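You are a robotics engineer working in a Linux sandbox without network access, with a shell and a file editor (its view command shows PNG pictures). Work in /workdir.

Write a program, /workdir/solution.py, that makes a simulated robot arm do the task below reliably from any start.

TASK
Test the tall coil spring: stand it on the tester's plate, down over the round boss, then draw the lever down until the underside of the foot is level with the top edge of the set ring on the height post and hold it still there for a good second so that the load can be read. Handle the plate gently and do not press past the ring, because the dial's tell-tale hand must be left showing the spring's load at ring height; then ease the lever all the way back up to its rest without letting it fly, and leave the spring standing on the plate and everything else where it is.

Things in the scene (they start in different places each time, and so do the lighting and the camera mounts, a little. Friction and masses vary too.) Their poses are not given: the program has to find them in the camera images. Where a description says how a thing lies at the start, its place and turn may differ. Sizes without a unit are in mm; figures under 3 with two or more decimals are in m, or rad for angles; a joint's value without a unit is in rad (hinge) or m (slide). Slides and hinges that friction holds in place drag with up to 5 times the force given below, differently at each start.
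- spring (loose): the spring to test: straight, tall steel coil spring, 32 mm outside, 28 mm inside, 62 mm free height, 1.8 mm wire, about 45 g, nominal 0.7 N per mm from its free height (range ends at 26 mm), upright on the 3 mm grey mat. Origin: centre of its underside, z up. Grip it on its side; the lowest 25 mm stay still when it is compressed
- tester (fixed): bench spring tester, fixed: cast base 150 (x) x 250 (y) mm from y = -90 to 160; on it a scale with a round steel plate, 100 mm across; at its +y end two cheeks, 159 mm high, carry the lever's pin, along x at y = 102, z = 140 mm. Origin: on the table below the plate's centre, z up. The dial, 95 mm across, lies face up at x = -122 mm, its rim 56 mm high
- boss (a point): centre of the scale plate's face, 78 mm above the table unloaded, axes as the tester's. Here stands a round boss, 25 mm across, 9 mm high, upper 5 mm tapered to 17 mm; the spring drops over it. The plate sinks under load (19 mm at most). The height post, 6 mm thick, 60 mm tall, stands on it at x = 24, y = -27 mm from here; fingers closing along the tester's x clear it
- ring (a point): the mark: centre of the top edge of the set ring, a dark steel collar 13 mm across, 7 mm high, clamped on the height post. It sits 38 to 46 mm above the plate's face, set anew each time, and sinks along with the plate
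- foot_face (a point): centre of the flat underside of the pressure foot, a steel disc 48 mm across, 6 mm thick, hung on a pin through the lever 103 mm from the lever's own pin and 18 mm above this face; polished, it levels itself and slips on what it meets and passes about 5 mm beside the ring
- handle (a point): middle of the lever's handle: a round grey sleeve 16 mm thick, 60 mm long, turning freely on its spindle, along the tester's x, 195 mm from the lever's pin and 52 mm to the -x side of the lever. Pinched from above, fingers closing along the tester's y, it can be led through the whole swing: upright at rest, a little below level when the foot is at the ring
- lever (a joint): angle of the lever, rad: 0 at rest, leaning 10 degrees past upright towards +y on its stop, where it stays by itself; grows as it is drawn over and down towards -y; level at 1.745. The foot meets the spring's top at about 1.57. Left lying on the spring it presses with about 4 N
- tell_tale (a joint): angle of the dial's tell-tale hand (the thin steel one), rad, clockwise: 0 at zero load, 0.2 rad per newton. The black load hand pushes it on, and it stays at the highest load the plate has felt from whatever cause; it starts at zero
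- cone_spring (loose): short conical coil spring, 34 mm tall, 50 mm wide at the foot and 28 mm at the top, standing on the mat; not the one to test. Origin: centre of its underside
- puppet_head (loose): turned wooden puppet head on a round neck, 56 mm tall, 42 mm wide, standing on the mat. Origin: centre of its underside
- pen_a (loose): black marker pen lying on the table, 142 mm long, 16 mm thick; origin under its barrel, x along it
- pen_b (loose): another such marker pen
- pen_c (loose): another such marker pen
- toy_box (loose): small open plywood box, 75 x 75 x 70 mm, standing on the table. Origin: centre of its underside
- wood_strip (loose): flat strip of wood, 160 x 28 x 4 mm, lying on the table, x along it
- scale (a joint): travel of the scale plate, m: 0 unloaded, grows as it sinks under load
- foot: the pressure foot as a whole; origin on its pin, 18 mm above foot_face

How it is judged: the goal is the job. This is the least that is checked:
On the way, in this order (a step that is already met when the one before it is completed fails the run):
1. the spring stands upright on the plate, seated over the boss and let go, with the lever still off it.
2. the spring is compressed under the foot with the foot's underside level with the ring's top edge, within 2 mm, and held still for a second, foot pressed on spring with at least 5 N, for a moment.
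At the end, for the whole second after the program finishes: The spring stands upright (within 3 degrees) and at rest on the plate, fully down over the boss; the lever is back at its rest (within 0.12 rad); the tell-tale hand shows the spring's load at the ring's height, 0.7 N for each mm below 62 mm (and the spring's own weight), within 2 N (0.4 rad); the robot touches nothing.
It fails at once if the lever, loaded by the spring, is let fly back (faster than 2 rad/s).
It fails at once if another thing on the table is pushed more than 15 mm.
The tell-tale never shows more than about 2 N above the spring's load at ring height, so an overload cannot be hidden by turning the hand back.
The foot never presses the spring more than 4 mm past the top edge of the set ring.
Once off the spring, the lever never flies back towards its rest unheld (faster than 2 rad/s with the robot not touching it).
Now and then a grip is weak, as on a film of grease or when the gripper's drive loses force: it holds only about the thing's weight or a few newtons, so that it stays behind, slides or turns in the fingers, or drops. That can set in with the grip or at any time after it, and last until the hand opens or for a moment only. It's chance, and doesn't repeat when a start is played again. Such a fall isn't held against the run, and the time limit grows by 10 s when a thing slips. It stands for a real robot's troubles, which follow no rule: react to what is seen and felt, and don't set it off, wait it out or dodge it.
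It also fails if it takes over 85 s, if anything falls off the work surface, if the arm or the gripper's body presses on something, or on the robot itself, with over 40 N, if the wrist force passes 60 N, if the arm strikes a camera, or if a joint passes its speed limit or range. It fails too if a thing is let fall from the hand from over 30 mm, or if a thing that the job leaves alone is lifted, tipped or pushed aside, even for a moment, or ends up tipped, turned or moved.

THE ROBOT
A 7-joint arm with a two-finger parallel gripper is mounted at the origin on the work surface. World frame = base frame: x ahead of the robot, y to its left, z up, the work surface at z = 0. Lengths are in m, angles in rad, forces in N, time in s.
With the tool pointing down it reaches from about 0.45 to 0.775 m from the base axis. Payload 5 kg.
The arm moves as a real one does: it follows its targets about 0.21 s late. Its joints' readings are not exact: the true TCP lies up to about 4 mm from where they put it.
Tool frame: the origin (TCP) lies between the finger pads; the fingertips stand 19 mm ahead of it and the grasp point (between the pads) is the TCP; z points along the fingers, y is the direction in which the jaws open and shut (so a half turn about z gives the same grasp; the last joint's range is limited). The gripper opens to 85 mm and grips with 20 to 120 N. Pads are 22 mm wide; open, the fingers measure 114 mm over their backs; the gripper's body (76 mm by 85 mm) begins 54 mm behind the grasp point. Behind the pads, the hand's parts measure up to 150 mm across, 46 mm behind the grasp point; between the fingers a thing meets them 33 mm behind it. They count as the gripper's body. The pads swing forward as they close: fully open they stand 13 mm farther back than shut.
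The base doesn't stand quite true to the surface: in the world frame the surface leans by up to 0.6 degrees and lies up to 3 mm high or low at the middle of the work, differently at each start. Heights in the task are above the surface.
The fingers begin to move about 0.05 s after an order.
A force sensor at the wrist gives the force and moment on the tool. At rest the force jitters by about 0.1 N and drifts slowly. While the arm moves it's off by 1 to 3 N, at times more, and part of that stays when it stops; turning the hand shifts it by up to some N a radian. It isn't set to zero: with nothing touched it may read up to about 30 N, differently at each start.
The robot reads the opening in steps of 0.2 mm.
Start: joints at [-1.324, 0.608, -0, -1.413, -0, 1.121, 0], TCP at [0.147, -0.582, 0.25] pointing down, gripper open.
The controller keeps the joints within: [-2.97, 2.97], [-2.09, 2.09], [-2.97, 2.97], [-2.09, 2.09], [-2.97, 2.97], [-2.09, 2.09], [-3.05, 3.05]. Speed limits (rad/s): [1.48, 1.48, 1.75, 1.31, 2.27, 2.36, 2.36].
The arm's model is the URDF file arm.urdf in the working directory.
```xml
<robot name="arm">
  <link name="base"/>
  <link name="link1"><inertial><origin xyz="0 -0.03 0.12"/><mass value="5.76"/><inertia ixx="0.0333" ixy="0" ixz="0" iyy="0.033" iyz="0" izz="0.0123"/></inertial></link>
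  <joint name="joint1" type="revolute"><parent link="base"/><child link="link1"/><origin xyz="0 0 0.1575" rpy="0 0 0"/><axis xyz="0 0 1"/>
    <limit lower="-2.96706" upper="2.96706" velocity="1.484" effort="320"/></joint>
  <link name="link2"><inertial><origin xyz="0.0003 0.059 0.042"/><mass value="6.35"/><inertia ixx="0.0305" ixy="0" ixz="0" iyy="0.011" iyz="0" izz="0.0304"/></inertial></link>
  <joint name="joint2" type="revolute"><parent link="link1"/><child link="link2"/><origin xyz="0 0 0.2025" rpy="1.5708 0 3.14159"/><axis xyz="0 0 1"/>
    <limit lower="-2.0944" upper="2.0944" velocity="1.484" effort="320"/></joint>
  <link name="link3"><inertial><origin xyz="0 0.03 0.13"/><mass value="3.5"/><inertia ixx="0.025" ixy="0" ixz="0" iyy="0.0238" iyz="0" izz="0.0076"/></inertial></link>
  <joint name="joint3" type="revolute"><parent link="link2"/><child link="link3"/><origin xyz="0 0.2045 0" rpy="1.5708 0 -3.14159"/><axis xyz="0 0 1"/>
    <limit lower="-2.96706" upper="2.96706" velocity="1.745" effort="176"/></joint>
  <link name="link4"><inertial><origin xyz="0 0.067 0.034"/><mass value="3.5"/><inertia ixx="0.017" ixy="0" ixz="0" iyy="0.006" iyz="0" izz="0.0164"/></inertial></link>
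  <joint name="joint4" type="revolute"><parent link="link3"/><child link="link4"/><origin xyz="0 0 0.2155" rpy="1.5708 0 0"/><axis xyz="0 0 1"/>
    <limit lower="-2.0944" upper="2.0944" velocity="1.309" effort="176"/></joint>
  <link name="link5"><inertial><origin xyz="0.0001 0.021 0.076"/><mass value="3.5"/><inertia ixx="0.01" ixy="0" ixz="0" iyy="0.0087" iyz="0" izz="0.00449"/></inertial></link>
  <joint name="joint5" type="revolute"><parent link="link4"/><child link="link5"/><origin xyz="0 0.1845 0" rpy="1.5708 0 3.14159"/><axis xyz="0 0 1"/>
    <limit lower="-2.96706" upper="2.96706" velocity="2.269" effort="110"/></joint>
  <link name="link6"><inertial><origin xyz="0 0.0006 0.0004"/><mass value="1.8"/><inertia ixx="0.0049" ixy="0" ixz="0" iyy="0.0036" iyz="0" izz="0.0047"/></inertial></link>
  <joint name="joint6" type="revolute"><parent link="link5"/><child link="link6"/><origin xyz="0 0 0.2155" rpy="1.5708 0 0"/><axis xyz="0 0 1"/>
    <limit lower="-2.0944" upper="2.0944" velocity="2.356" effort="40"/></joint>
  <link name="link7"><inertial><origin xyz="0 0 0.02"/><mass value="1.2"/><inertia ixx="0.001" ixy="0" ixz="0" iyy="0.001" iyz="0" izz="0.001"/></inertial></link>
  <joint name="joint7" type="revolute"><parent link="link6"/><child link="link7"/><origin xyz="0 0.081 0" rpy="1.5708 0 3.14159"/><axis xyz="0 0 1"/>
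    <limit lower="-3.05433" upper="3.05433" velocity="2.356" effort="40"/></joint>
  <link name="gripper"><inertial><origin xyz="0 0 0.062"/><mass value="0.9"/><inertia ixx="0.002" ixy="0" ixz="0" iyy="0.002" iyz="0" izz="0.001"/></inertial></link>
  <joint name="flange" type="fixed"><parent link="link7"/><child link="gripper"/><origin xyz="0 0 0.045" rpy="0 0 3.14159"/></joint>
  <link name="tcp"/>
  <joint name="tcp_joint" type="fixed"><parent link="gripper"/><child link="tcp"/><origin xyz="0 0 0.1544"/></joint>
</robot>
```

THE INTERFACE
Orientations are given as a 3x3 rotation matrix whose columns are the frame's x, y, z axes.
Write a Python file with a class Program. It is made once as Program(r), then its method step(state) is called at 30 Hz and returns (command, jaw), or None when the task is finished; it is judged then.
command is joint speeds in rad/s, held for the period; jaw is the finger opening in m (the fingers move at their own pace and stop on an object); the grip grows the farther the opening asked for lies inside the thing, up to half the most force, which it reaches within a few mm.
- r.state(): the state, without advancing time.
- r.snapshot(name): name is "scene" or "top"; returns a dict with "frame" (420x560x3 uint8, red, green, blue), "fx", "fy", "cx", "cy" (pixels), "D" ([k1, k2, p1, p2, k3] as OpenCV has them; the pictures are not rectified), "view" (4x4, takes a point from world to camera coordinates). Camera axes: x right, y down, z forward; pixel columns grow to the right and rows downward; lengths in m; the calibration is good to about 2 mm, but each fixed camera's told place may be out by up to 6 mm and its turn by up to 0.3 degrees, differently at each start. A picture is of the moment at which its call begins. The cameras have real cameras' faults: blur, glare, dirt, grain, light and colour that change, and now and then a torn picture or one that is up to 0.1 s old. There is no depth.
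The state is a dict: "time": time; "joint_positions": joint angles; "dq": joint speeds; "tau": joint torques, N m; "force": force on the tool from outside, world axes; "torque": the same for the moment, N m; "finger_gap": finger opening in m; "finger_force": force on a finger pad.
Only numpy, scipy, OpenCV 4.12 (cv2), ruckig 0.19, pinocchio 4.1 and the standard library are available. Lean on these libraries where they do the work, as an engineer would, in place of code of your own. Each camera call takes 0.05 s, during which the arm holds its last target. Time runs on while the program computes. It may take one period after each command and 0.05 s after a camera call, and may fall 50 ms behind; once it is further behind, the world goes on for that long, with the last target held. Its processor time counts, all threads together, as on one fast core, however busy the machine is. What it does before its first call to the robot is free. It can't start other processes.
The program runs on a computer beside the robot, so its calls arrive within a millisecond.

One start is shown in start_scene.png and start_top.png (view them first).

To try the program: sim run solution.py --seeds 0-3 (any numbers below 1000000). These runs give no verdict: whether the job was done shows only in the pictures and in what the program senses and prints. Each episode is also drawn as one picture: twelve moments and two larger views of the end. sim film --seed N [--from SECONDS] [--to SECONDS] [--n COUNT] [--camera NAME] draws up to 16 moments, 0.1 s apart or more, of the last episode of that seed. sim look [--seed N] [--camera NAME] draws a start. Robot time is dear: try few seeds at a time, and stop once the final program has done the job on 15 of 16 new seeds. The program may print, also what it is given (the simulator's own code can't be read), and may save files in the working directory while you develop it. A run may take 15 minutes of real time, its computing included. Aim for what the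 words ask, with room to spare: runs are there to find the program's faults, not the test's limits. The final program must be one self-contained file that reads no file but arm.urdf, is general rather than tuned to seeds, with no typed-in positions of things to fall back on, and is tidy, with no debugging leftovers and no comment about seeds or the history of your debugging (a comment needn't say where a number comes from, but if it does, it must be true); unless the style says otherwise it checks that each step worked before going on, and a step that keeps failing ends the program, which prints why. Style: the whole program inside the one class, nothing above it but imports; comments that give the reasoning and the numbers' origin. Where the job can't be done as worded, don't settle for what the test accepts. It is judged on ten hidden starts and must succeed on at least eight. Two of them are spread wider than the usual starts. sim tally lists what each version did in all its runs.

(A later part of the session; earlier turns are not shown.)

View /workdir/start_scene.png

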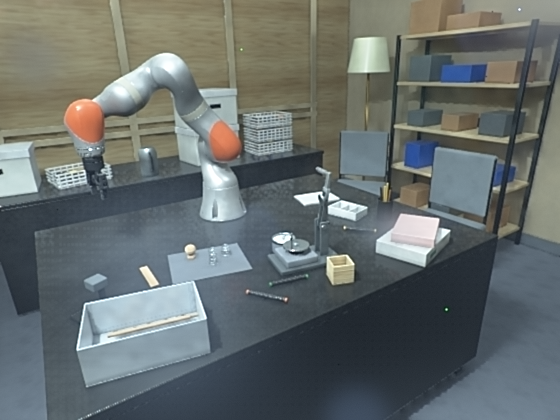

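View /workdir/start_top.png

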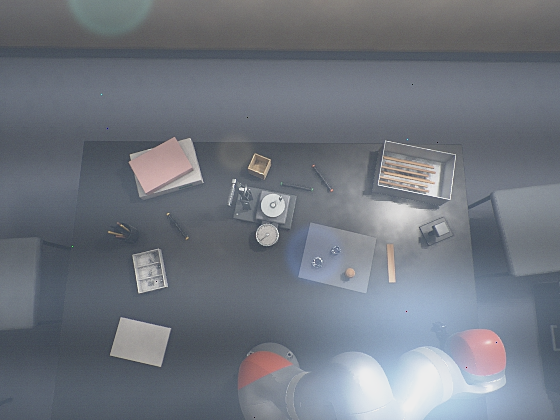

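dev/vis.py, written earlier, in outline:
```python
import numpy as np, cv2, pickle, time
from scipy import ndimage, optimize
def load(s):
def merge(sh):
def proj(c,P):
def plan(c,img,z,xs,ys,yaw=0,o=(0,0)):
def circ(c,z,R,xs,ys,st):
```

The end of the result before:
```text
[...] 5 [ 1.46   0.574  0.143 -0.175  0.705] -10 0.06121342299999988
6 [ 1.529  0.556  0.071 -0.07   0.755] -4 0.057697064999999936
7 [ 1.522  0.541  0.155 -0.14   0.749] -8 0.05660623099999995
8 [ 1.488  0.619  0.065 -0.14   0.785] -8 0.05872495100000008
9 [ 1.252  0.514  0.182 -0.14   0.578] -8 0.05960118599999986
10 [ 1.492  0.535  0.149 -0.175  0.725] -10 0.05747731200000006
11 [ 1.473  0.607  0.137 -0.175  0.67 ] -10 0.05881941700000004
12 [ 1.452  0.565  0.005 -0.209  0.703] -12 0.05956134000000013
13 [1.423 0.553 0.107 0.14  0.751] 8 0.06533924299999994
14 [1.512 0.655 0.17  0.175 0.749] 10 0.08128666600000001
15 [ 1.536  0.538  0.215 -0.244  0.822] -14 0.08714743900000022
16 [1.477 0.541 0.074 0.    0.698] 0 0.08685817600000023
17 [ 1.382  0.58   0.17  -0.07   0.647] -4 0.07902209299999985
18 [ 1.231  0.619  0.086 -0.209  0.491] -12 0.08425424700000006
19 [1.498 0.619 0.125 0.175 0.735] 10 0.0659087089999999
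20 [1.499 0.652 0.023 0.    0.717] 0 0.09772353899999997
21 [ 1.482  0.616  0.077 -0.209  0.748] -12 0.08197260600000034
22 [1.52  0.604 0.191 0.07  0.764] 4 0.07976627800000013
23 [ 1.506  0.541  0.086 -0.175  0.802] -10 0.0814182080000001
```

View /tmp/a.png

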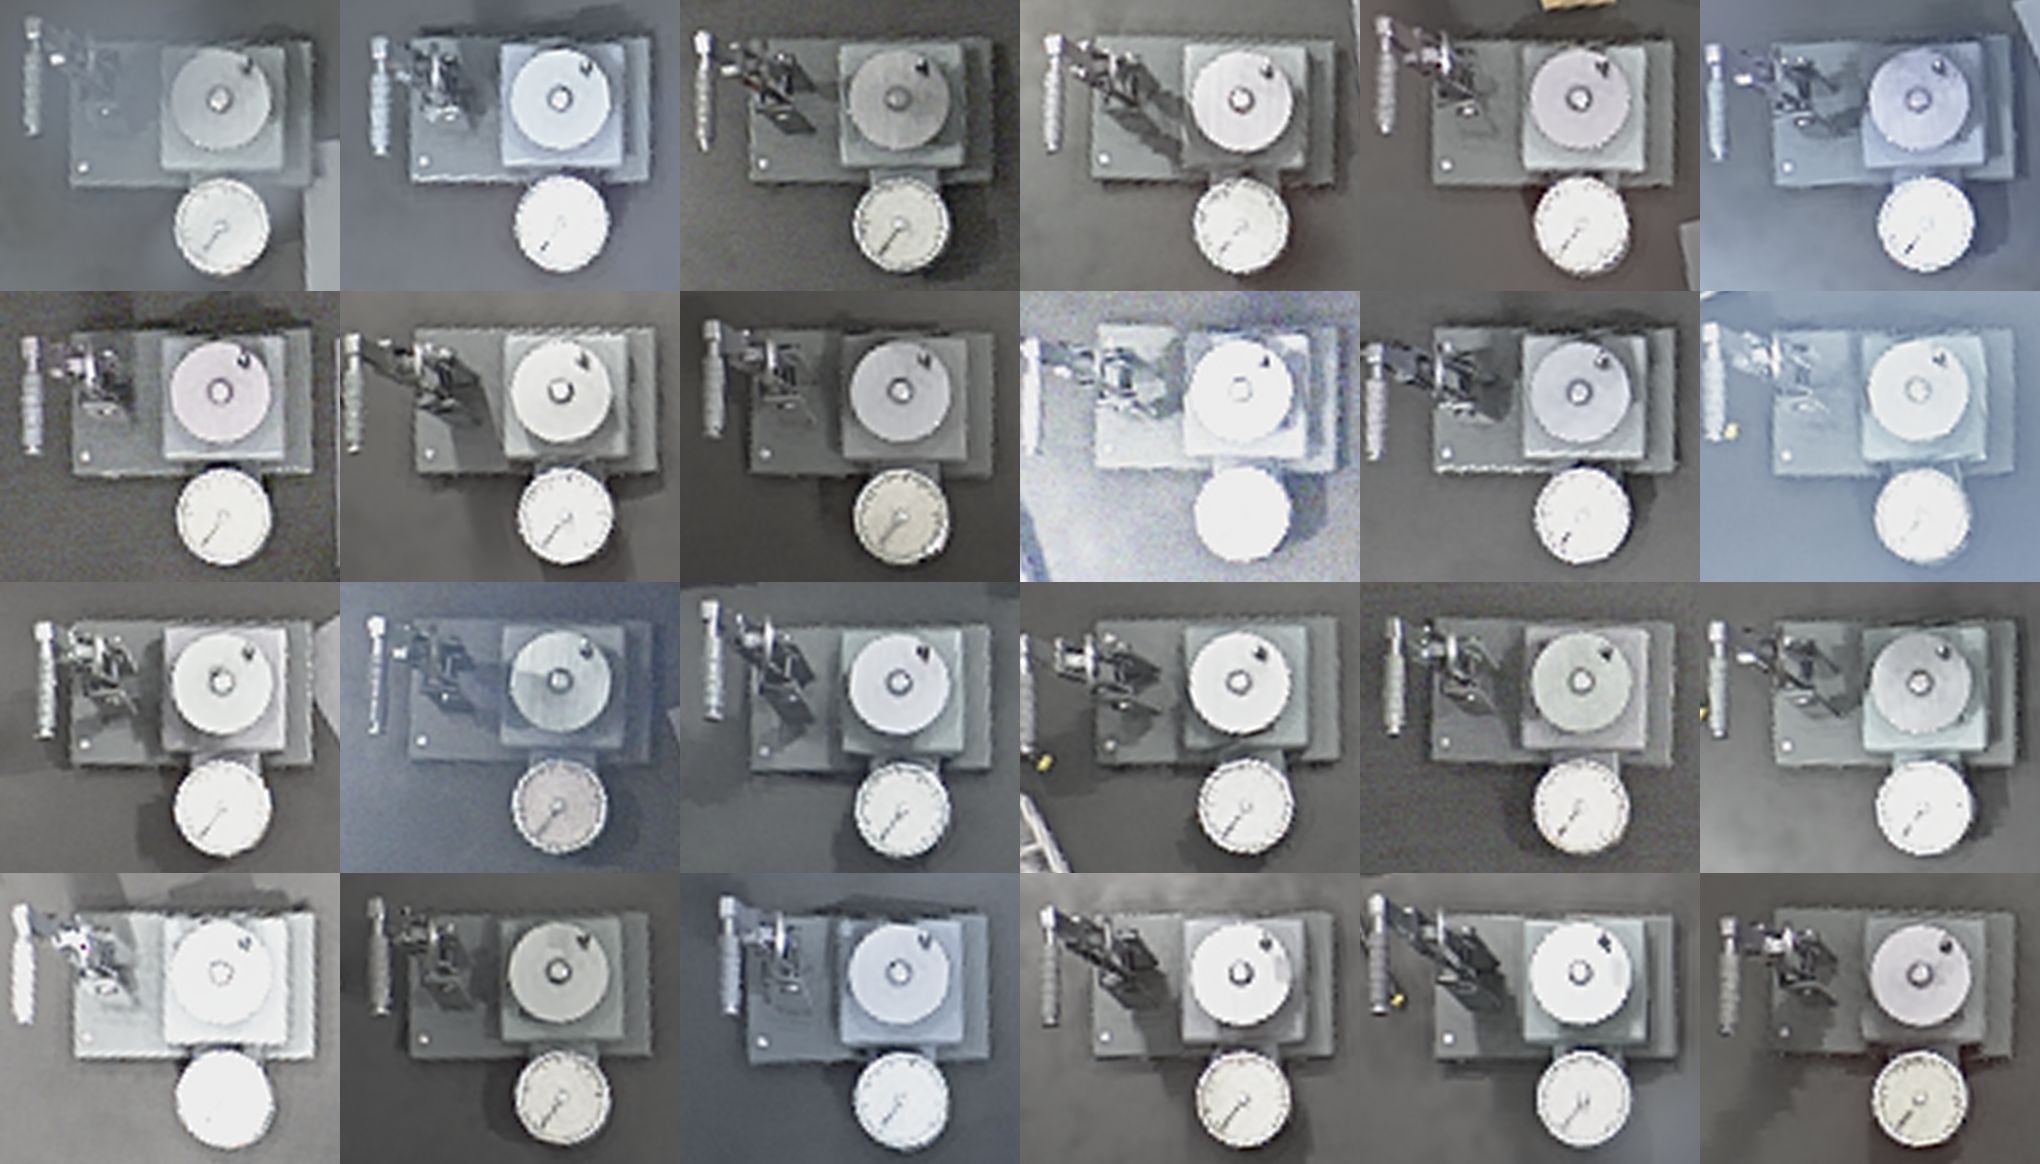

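```bash
cd /workdir; cat > dev/vis2.py <<'E'
from vis import *
def ring(cx,cy,z,r,n=48):
    t=np.linspace(0,2*np.pi,n,endpoint=False)
    return np.c_[cx+r*np.cos(t),cy+r*np.sin(t),np.full(n,z)],np.c_[-np.sin(t),np.cos(t),np.zeros(n)]
def line(a,b,n):
    a,b=np.array(a,float),np.array(b,float); return np.linspace(a,b,n),np.tile((b-a)/np.linalg.norm(b-a),(n,1))
def model(zb=0.012):
    L=[ring(0,0,.078,.05),ring(-.122,0,.056,.0475),
       line((-.075,.05,zb),(-.075,.155,zb),14),line((-.07,.16,zb),(.0,.16,zb),9),line((-.07,-.09,zb),(.07,-.09,zb),18),line((.075,-.085,zb),(.075,.08,zb),20),
       line((-.08,.128,.332),(-.025,.128,.332),12),line((-.08,.144,.332),(-.025,.144,.332),12)]
    return np.vstack([l[0] for l in L]),np.vstack([l[1] for l in L])
def Rz(a): return np.array([[np.cos(a),-np.sin(a),0],[np.sin(a),np.cos(a),0],[0,0,1]])
def grads(c):
    g=cv2.GaussianBlur(c['grey'],(0,0),0.6); gy,gx=np.gradient(g); return gx,gy
def score(c,G,P,T,sh=(0,0)):
    uv=proj(c,P); t=proj(c,P+1e-3*T)-uv; t/=np.linalg.norm(t,axis=1)[:,None]; uv=uv+sh
    gx,gy=(ndimage.map_coordinates(g,uv.T[::-1],order=1) for g in G)
    return np.sqrt(np.abs(gx*t[:,1]-gy*t[:,0])+1).mean()
def fine(c,b,M):
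    G=grads(c); P,T=M
    f=lambda p:-score(c,G,P@Rz(b[3]+p[2]*.01).T+[b[1]+p[0]*1e-3,b[2]+p[1]*1e-3,0],T@Rz(b[3]).T)
    r=optimize.minimize(f,np.zeros(3),method='Nelder-Mead',options=dict(initial_simplex=np.vstack([np.zeros(3),2*np.eye(3)]),xatol=.05,fatol=1e-3))
    return np.array([b[1]+r.x[0]*1e-3,b[2]+r.x[1]*1e-3,b[3]+r.x[2]*.01]),-r.fun
if __name__=='__main__':
    acc=[];tiles=[];t2=[];res={}
    for s in range(24):
        C=load(s); b=coarse(C['top']); M=model(); p,sc=fine(C['top'],b,M); p2,_=fine(C['top'],b,(M[0][:96],M[1][:96]))
        c=C['scene'];G=grads(c); P=M[0]@Rz(p[2]).T+[p[0],p[1],0];T=M[1]@Rz(p[2]).T
        sel=np.r_[0:96,119:157]
        S=[(score(c,G,P[sel],T[sel],(u,v)),u,v) for u in np.arange(-7,7.1,.5) for v in np.arange(-6,6.1,.5)]
        print(s,p.round(4),round(sc,2),((p2-p)*[1e3,1e3,57.3]).round(2),np.round(max(S),2))
        res[s]=(p,max(S)[1:])
        uv=proj(c,P)+max(S)[1:]; o=(proj(c,[p[0],p[1],.078])-[35,85]).astype(int)
        t=cv2.resize(c['rgb'][o[1]:o[1]+120,o[0]:o[0]+100,::-1].clip(0,255).astype('u1'),None,fx=4,fy=4,interpolation=cv2.INTER_CUBIC)
        for q in uv: cv2.circle(t,tuple(((q-o+.5)*4).astype(int).tolist()),1,(0,0,255),-1)
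        t2.append(t)
        xs=np.arange(0.78,0.33,-0.0013); ys=np.arange(0.0,-0.44,-0.0013)
        tiles.append(plan(C['top'],C['top']['rgb'],0.03,xs,ys)[...,::-1].clip(0,255).astype('u1'))
    pickle.dump(res,open('/tmp/res.pkl','wb'))
    cv2.imwrite('/tmp/a.png',np.vstack([np.hstack(tiles[i*6:i*6+6]) for i in range(4)]))
    cv2.imwrite('/tmp/b.png',np.vstack([np.hstack(t2[i*5:i*5+5]) for i in range(3)]))
E
cd dev; python3 vis2.py
```

View /tmp/a.png

View /tmp/b.png

```text
0 [ 0.6701 -0.0157 -0.2487] 4.9 [ 0.18 -0.41 -0.04] [ 4.16 -0.5  -4.5 ]
1 [ 0.5416  0.0235 -0.1728] 5.94 [ 0.33 -0.8  -0.27] [3.81 1.   3.  ]
2 [ 0.6055  0.0815 -0.2145] 5.11 [-0.48 -0.37  0.3 ] [ 3.64 -0.5  -1.5 ]
3 [ 0.5737  0.0459 -0.2032] 5.75 [-0.65 -0.37  0.16] [5.19 0.5  1.  ]
4 [ 0.6683  0.0503 -0.2179] 5.85 [ 0.29 -0.11  0.12] [ 5.22  0.5  -2.  ]
5 [ 0.5753  0.1446 -0.1425] 5.39 [-0.04 -0.28  0.05] [ 5.53 -1.   -0.5 ]
6 [ 0.5544  0.0717 -0.0536] 6.18 [ 0.27 -0.53 -0.21] [ 5.08  0.5  -1.  ]
7 [ 0.541   0.1546 -0.1349] 6.04 [-0.15 -0.61 -0.13] [ 4.9  1.5 -1.5]
8 [ 0.6184  0.0645 -0.1516] 5.81 [0.33 0.25 0.38] [5.46 1.   2.  ]
9 [ 0.5154  0.182  -0.1616] 4.68 [-0.66 -0.64  0.4 ] [ 4.81 -1.5  -1.5 ]
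10 [ 0.5337  0.15   -0.1792] 5.99 [ 0.04 -0.56 -0.19] [ 4.16  0.   -0.5 ]
11 [ 0.6079  0.139  -0.1665] 4.88 [ 0.35 -0.06  0.01] [ 5.08 -0.5   1.5 ]
12 [ 0.5637  0.0033 -0.2165] 5.98 [-0.13  0.55  0.27] [ 5.03 -0.5   2.  ]
13 [0.554  0.1058 0.111 ] 4.87 [-0.08  1.45  0.72] [ 4.05 -1.5   0.  ]
14 [0.6537 0.171  0.1796] 5.99 [-0.36  0.45  0.57] [ 5.3 -1.   0. ]
15 [ 0.5379  0.2154 -0.23  ] 6.04 [-0.06  0.62  0.27] [4.68 1.   1.  ]
16 [ 0.541   0.0732 -0.0178] 5.88 [0.16 0.38 0.39] [ 3.51  3.   -0.5 ]
17 [ 0.5789  0.17   -0.0675] 5.52 [ 0.62 -0.46 -0.08] [3.83 2.   2.  ]
18 [ 0.6188  0.0855 -0.2031] 5.58 [0.29 0.77 0.35] [5.18 1.5  0.5 ]
19 [0.6201 0.1265 0.1886] 5.63 [-0.37  0.58  0.31] [ 5.58 -2.5  -1.  ]
20 [0.6508 0.0243 0.0112] 5.97 [0.33 0.39 0.69] [4.79 1.5  0.5 ]
21 [ 0.615   0.0764 -0.2128] 5.58 [0.33 0.16 0.17] [ 3.47 -2.5  -2.  ]
22 [0.604  0.1912 0.0704] 5.84 [ 0.01 -0.73  0.01] [ 3.91  1.   -0.5 ]
23 [ 0.5397  0.0857 -0.1993] 5.87 [-0.2  -0.18  0.09] [ 5.12  2.   -1.  ]
```

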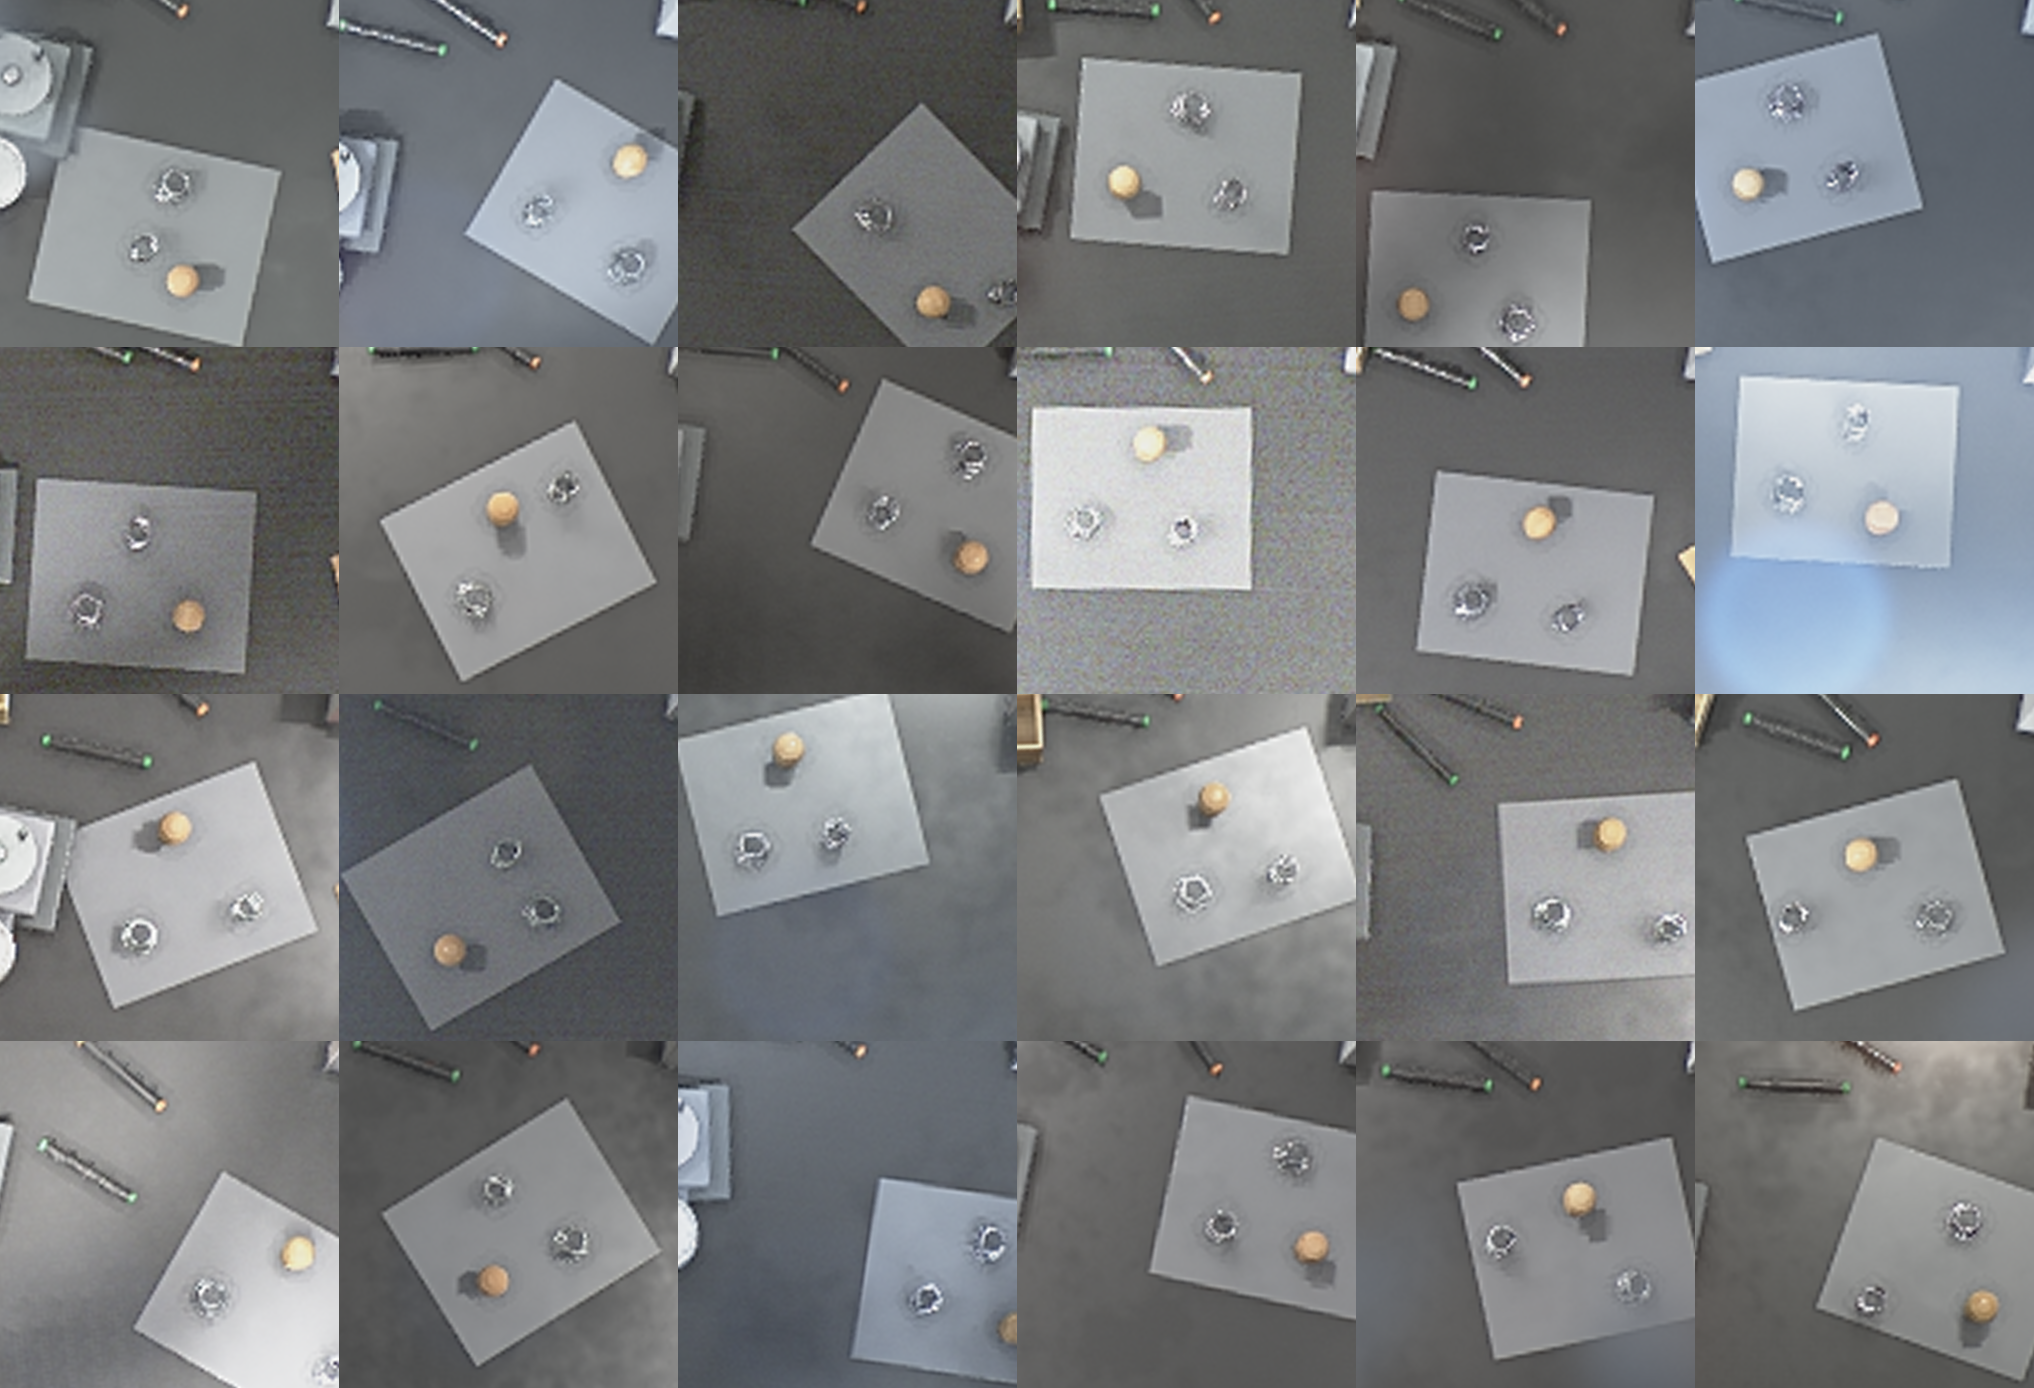

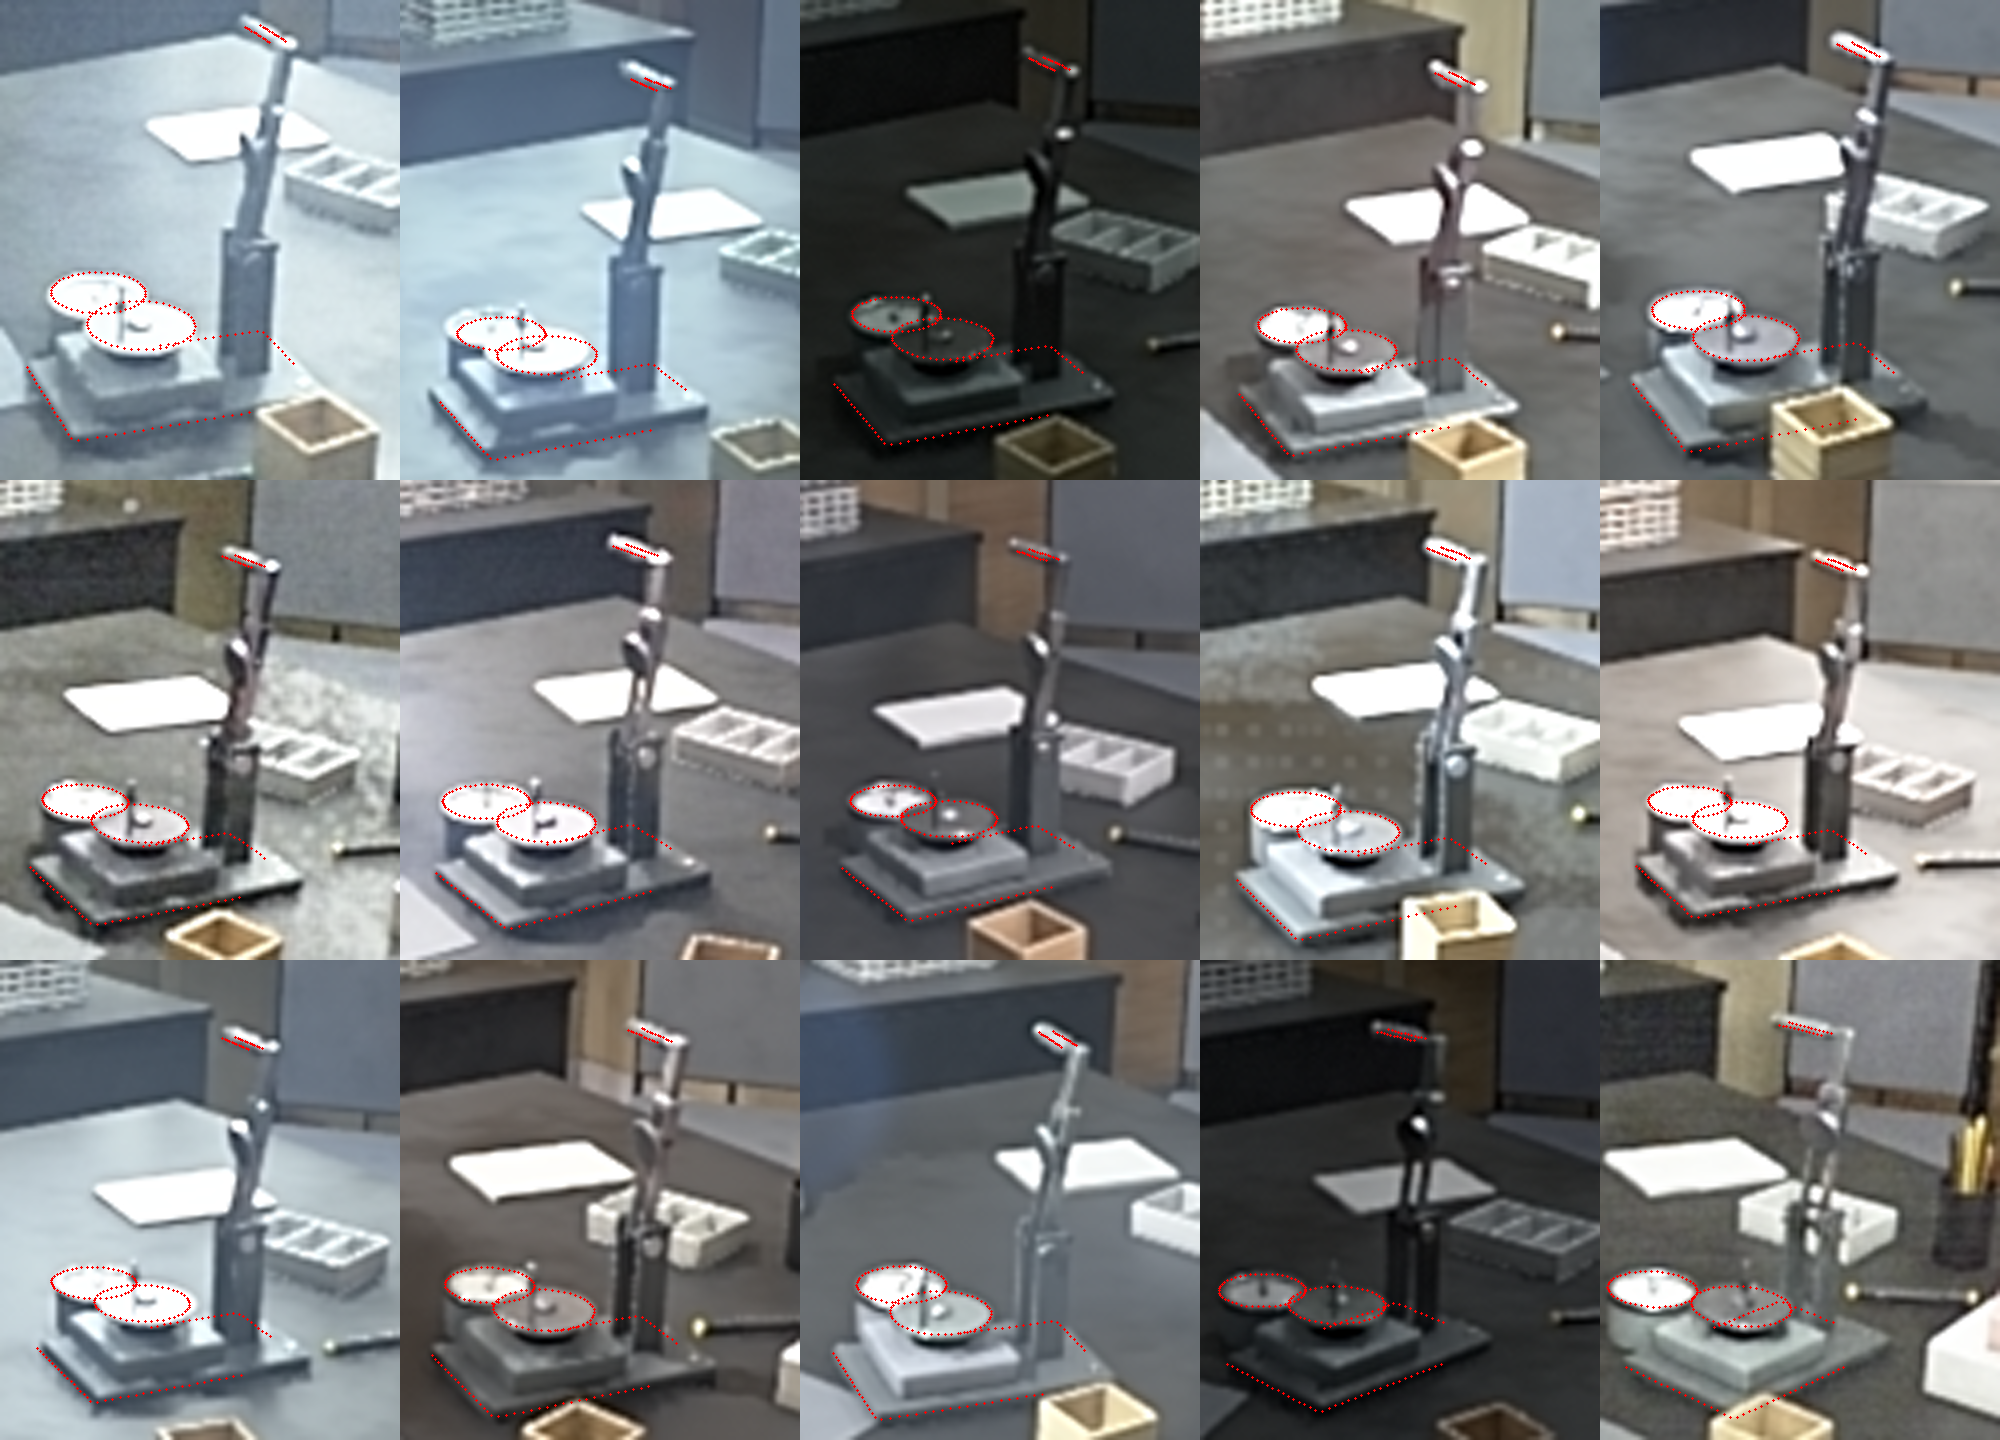

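```bash
cd /workdir/dev; cat > vis3.py <<'E'
from vis2 import *
def rect(w,h,z,n=20):
    c=[(-w,-h,z),(w,-h,z),(w,h,z),(-w,h,z)]
    L=[line(c[i],c[(i+1)%4],n) for i in range(4)]
    return np.vstack([l[0] for l in L]),np.vstack([l[1] for l in L])
def mat(c,w=.12,h=.14):
    st=0.005; xs=np.arange(0.15,0.95,st); ys=np.arange(-0.7,0.6,st)
    g=cv2.GaussianBlur(plan(c,c['grey'],0.003,xs,ys),(0,0),1.); gx,gy=np.gradient(g); m=np.hypot(gx,gy)+2; gx/=m; gy/=m
    best=[]; P,T=rect(w,h,0,14); n=40
    gx=np.pad(gx,n);gy=np.pad(gy,n)
    for yaw in np.radians(np.arange(-90,90,3)):
        I=np.round((P@Rz(yaw).T)[:,:2]/st).astype(int)+n; t=T@Rz(yaw).T; S=0
        for k in range(4):
            d=-t[k*14,1]*gx+t[k*14,0]*gy
            for i,j in I[k*14:k*14+14]: S=S+d[i:i+len(xs),j:j+len(ys)]
        i,j=np.unravel_index(S.argmax(),S.shape); best.append((S[i,j]/56,xs[i],ys[j],yaw))
    return max(best)
def texture(c):
    g=c['grey']; d=g-cv2.GaussianBlur(g,(0,0),1.2)
    return np.abs(d)
def body(r0,r1,h):
    z=np.repeat(np.linspace(0,1,12),24); t=np.tile(np.linspace(0,2*np.pi,24,endpoint=False),12); r=r0+(r1-r0)*z
    return np.c_[r*np.cos(t),r*np.sin(t),0.003+h*z]
TALL,CONE=body(.015,.015,.062),body(.024,.013,.034)
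def render(c,P,o,shape,sh=(0,0)):
    uv=proj(c,P)+sh-o; im=np.zeros(shape,'f4'); i=np.floor(uv).astype(int); f=uv-i
    for du in(0,1):
        for dv in(0,1):
            np.add.at(im,((i[:,1]+dv).clip(0,shape[0]-1),(i[:,0]+du).clip(0,shape[1]-1)),(f[:,0] if du else 1-f[:,0])*(f[:,1] if dv else 1-f[:,1]))
    return cv2.GaussianBlur(im,(0,0),0.8)
if __name__=='__main__':
    res=pickle.load(open('/tmp/res.pkl','rb')); tiles=[]
    for s in range(24):
        C=load(s); c=C['top']; t0=time.process_time(); b=mat(c); t1=time.process_time()-t0; p,sc=fine(c,b,rect(.12,.14,.003))
        G=grads(c); f=lambda w,h:score(c,G,rect(w,h,.003)[0]@Rz(p[2]).T+[p[0],p[1],0],rect(w,h,0)[1]@Rz(p[2]).T)
        wh=max((f(w,h),w,h) for w in np.arange(.112,.128,.001) for h in np.arange(.134,.148,.001))
        cs=C['scene'];G=grads(cs); P,T=rect(.12,.14,.003); P=P@Rz(p[2]).T+[p[0],p[1],0];T=T@Rz(p[2]).T
        S=max((score(cs,G,P,T,(u,v)),u,v) for u in np.arange(-7,7.1,.5) for v in np.arange(-6,6.1,.5))
        print(s,np.round(b,3),p.round(3),np.round(wh,3),round(t1,2),np.round(S,1),res[s][1])
        row=[]
        for cc in (c,cs):
            o=(proj(cc,[p[0],p[1],.02])-[45,40]).astype(int); E=texture(cc)[o[1]:o[1]+80,o[0]:o[0]+90]
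            row.append(cv2.resize((E*10).clip(0,255).astype('u1'),None,fx=2.8,fy=2.8,interpolation=cv2.INTER_NEAREST))
        tiles.append(np.hstack(row))
    cv2.imwrite('/tmp/a.png',np.vstack([np.hstack(tiles[i*4:i*4+4]) for i in range(6)]))
E
python3 vis3.py
```

View /tmp/a.png

```text
0 [ 0.764  0.475 -0.205 -0.262] [ 0.477 -0.203 -0.227] [5.118 0.119 0.144] 0.17 [ 4.5 -2.  -3. ] (np.float64(-0.5), np.float64(-4.5))
1 [ 0.857  0.51  -0.35  -0.524] [ 0.509 -0.349 -0.533] [5.721 0.119 0.144] 0.16 [ 3.4 -1.5  2. ] (np.float64(1.0), np.float64(3.0))
2 [ 0.826  0.465 -0.335 -0.785] [ 0.47  -0.333 -0.798] [4.457 0.12  0.139] 0.2 [ 3.5 -1.  -0.5] (np.float64(-0.5), np.float64(-1.5))
3 [ 0.84   0.585 -0.22  -0.052] [ 0.583 -0.221 -0.068] [5.488 0.119 0.144] 0.18 [5.4 0.5 1. ] (np.float64(0.5), np.float64(1.0))
4 [ 0.823  0.41  -0.16  -0.052] [ 0.411 -0.159 -0.042] [4.847 0.119 0.144] 0.19 [ 4.1 -0.5 -2. ] (np.float64(0.5), np.float64(-2.0))
5 [ 0.865  0.595 -0.13   0.262] [ 0.593 -0.13   0.253] [5.711 0.119 0.143] 0.2 [ 5.3 -2.   1. ] (np.float64(-1.0), np.float64(-0.5))
6 [ 0.83   0.485 -0.185 -0.052] [ 0.486 -0.184 -0.059] [5.058 0.119 0.145] 0.2 [ 3.9  0.  -1. ] (np.float64(0.5), np.float64(-1.0))
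7 [ 0.863  0.52  -0.235  0.471] [ 0.519 -0.235  0.471] [5.788 0.119 0.144] 0.17 [ 4.4  1.  -1.5] (np.float64(1.5), np.float64(-1.5))
8 [ 0.836  0.58  -0.355 -0.419] [ 0.578 -0.354 -0.416] [5.237 0.119 0.145] 0.19 [4.6 3.  2. ] (np.float64(1.0), np.float64(2.0))
9 [ 0.869  0.59  -0.165  0.   ] [ 0.589 -0.163 -0.004] [6.031 0.119 0.144] 0.2 [ 5.4 -1.5 -1.5] (np.float64(-1.5), np.float64(-1.5))
10 [ 0.855  0.49  -0.235 -0.105] [ 0.489 -0.235 -0.114] [5.542 0.119 0.144] 0.19 [3.9 1.  0. ] (np.float64(0.0), np.float64(-0.5))
11 [ 0.799  0.625 -0.195 -0.052] [ 0.624 -0.197 -0.051] [4.385 0.119 0.144] 0.18 [4.3 0.5 1. ] (np.float64(-0.5), np.float64(1.5))
12 [ 0.784  0.535 -0.245  0.367] [ 0.537 -0.243  0.355] [5.527 0.119 0.144] 0.2 [ 5.4 -1.   2. ] (np.float64(-0.5), np.float64(2.0))
13 [ 0.804  0.52  -0.185  0.524] [ 0.519 -0.186  0.526] [4.566 0.12  0.145] 0.23 [ 3.9 -1.   0. ] (np.float64(-1.5), np.float64(0.0))
14 [ 0.847  0.645 -0.165  0.262] [ 0.646 -0.163  0.245] [5.373 0.119 0.144] 0.23 [ 5.4 -1.   0. ] (np.float64(-1.0), np.float64(0.0))
15 [ 0.835  0.59  -0.28   0.314] [ 0.588 -0.282  0.327] [5.252 0.118 0.143] 0.23 [4.5 1.  1.5] (np.float64(1.0), np.float64(1.0))
16 [ 0.826  0.535 -0.34   0.052] [ 0.534 -0.338  0.055] [4.997 0.119 0.145] 0.24 [ 3.2  4.5 -1. ] (np.float64(3.0), np.float64(-0.5))
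17 [ 0.855  0.525 -0.235  0.262] [ 0.523 -0.237  0.268] [5.779 0.119 0.144] 0.18 [ 5.2 -3.   3.5] (np.float64(2.0), np.float64(2.0))
18 [ 0.859  0.44  -0.36  -0.524] [ 0.44  -0.36  -0.528] [5.878 0.119 0.144] 0.2 [3.6 1.5 1. ] (np.float64(1.5), np.float64(0.5))
19 [ 0.826  0.535 -0.24   0.576] [ 0.535 -0.239  0.557] [5.24  0.119 0.144] 0.18 [ 5.7 -3.  -0.5] (np.float64(-2.5), np.float64(-1.0))
20 [ 0.827  0.465 -0.39  -0.157] [ 0.466 -0.393 -0.161] [4.959 0.12  0.145] 0.22 [ 3.3  2.5 -1. ] (np.float64(1.5), np.float64(0.5))
21 [ 0.832  0.565 -0.34  -0.209] [ 0.568 -0.339 -0.219] [5.006 0.119 0.145] 0.21 [ 2.8 -2.  -2. ] (np.float64(-2.5), np.float64(-2.0))
22 [ 0.818  0.515 -0.3    0.209] [ 0.514 -0.298  0.211] [4.85  0.119 0.145] 0.2 [ 3.3  2.  -1. ] (np.float64(1.0), np.float64(-0.5))
23 [ 0.827  0.5   -0.335 -0.367] [ 0.501 -0.336 -0.343] [4.847 0.119 0.144] 0.22 [ 4.2  2.5 -1.5] (np.float64(2.0), np.float64(-1.0))
```

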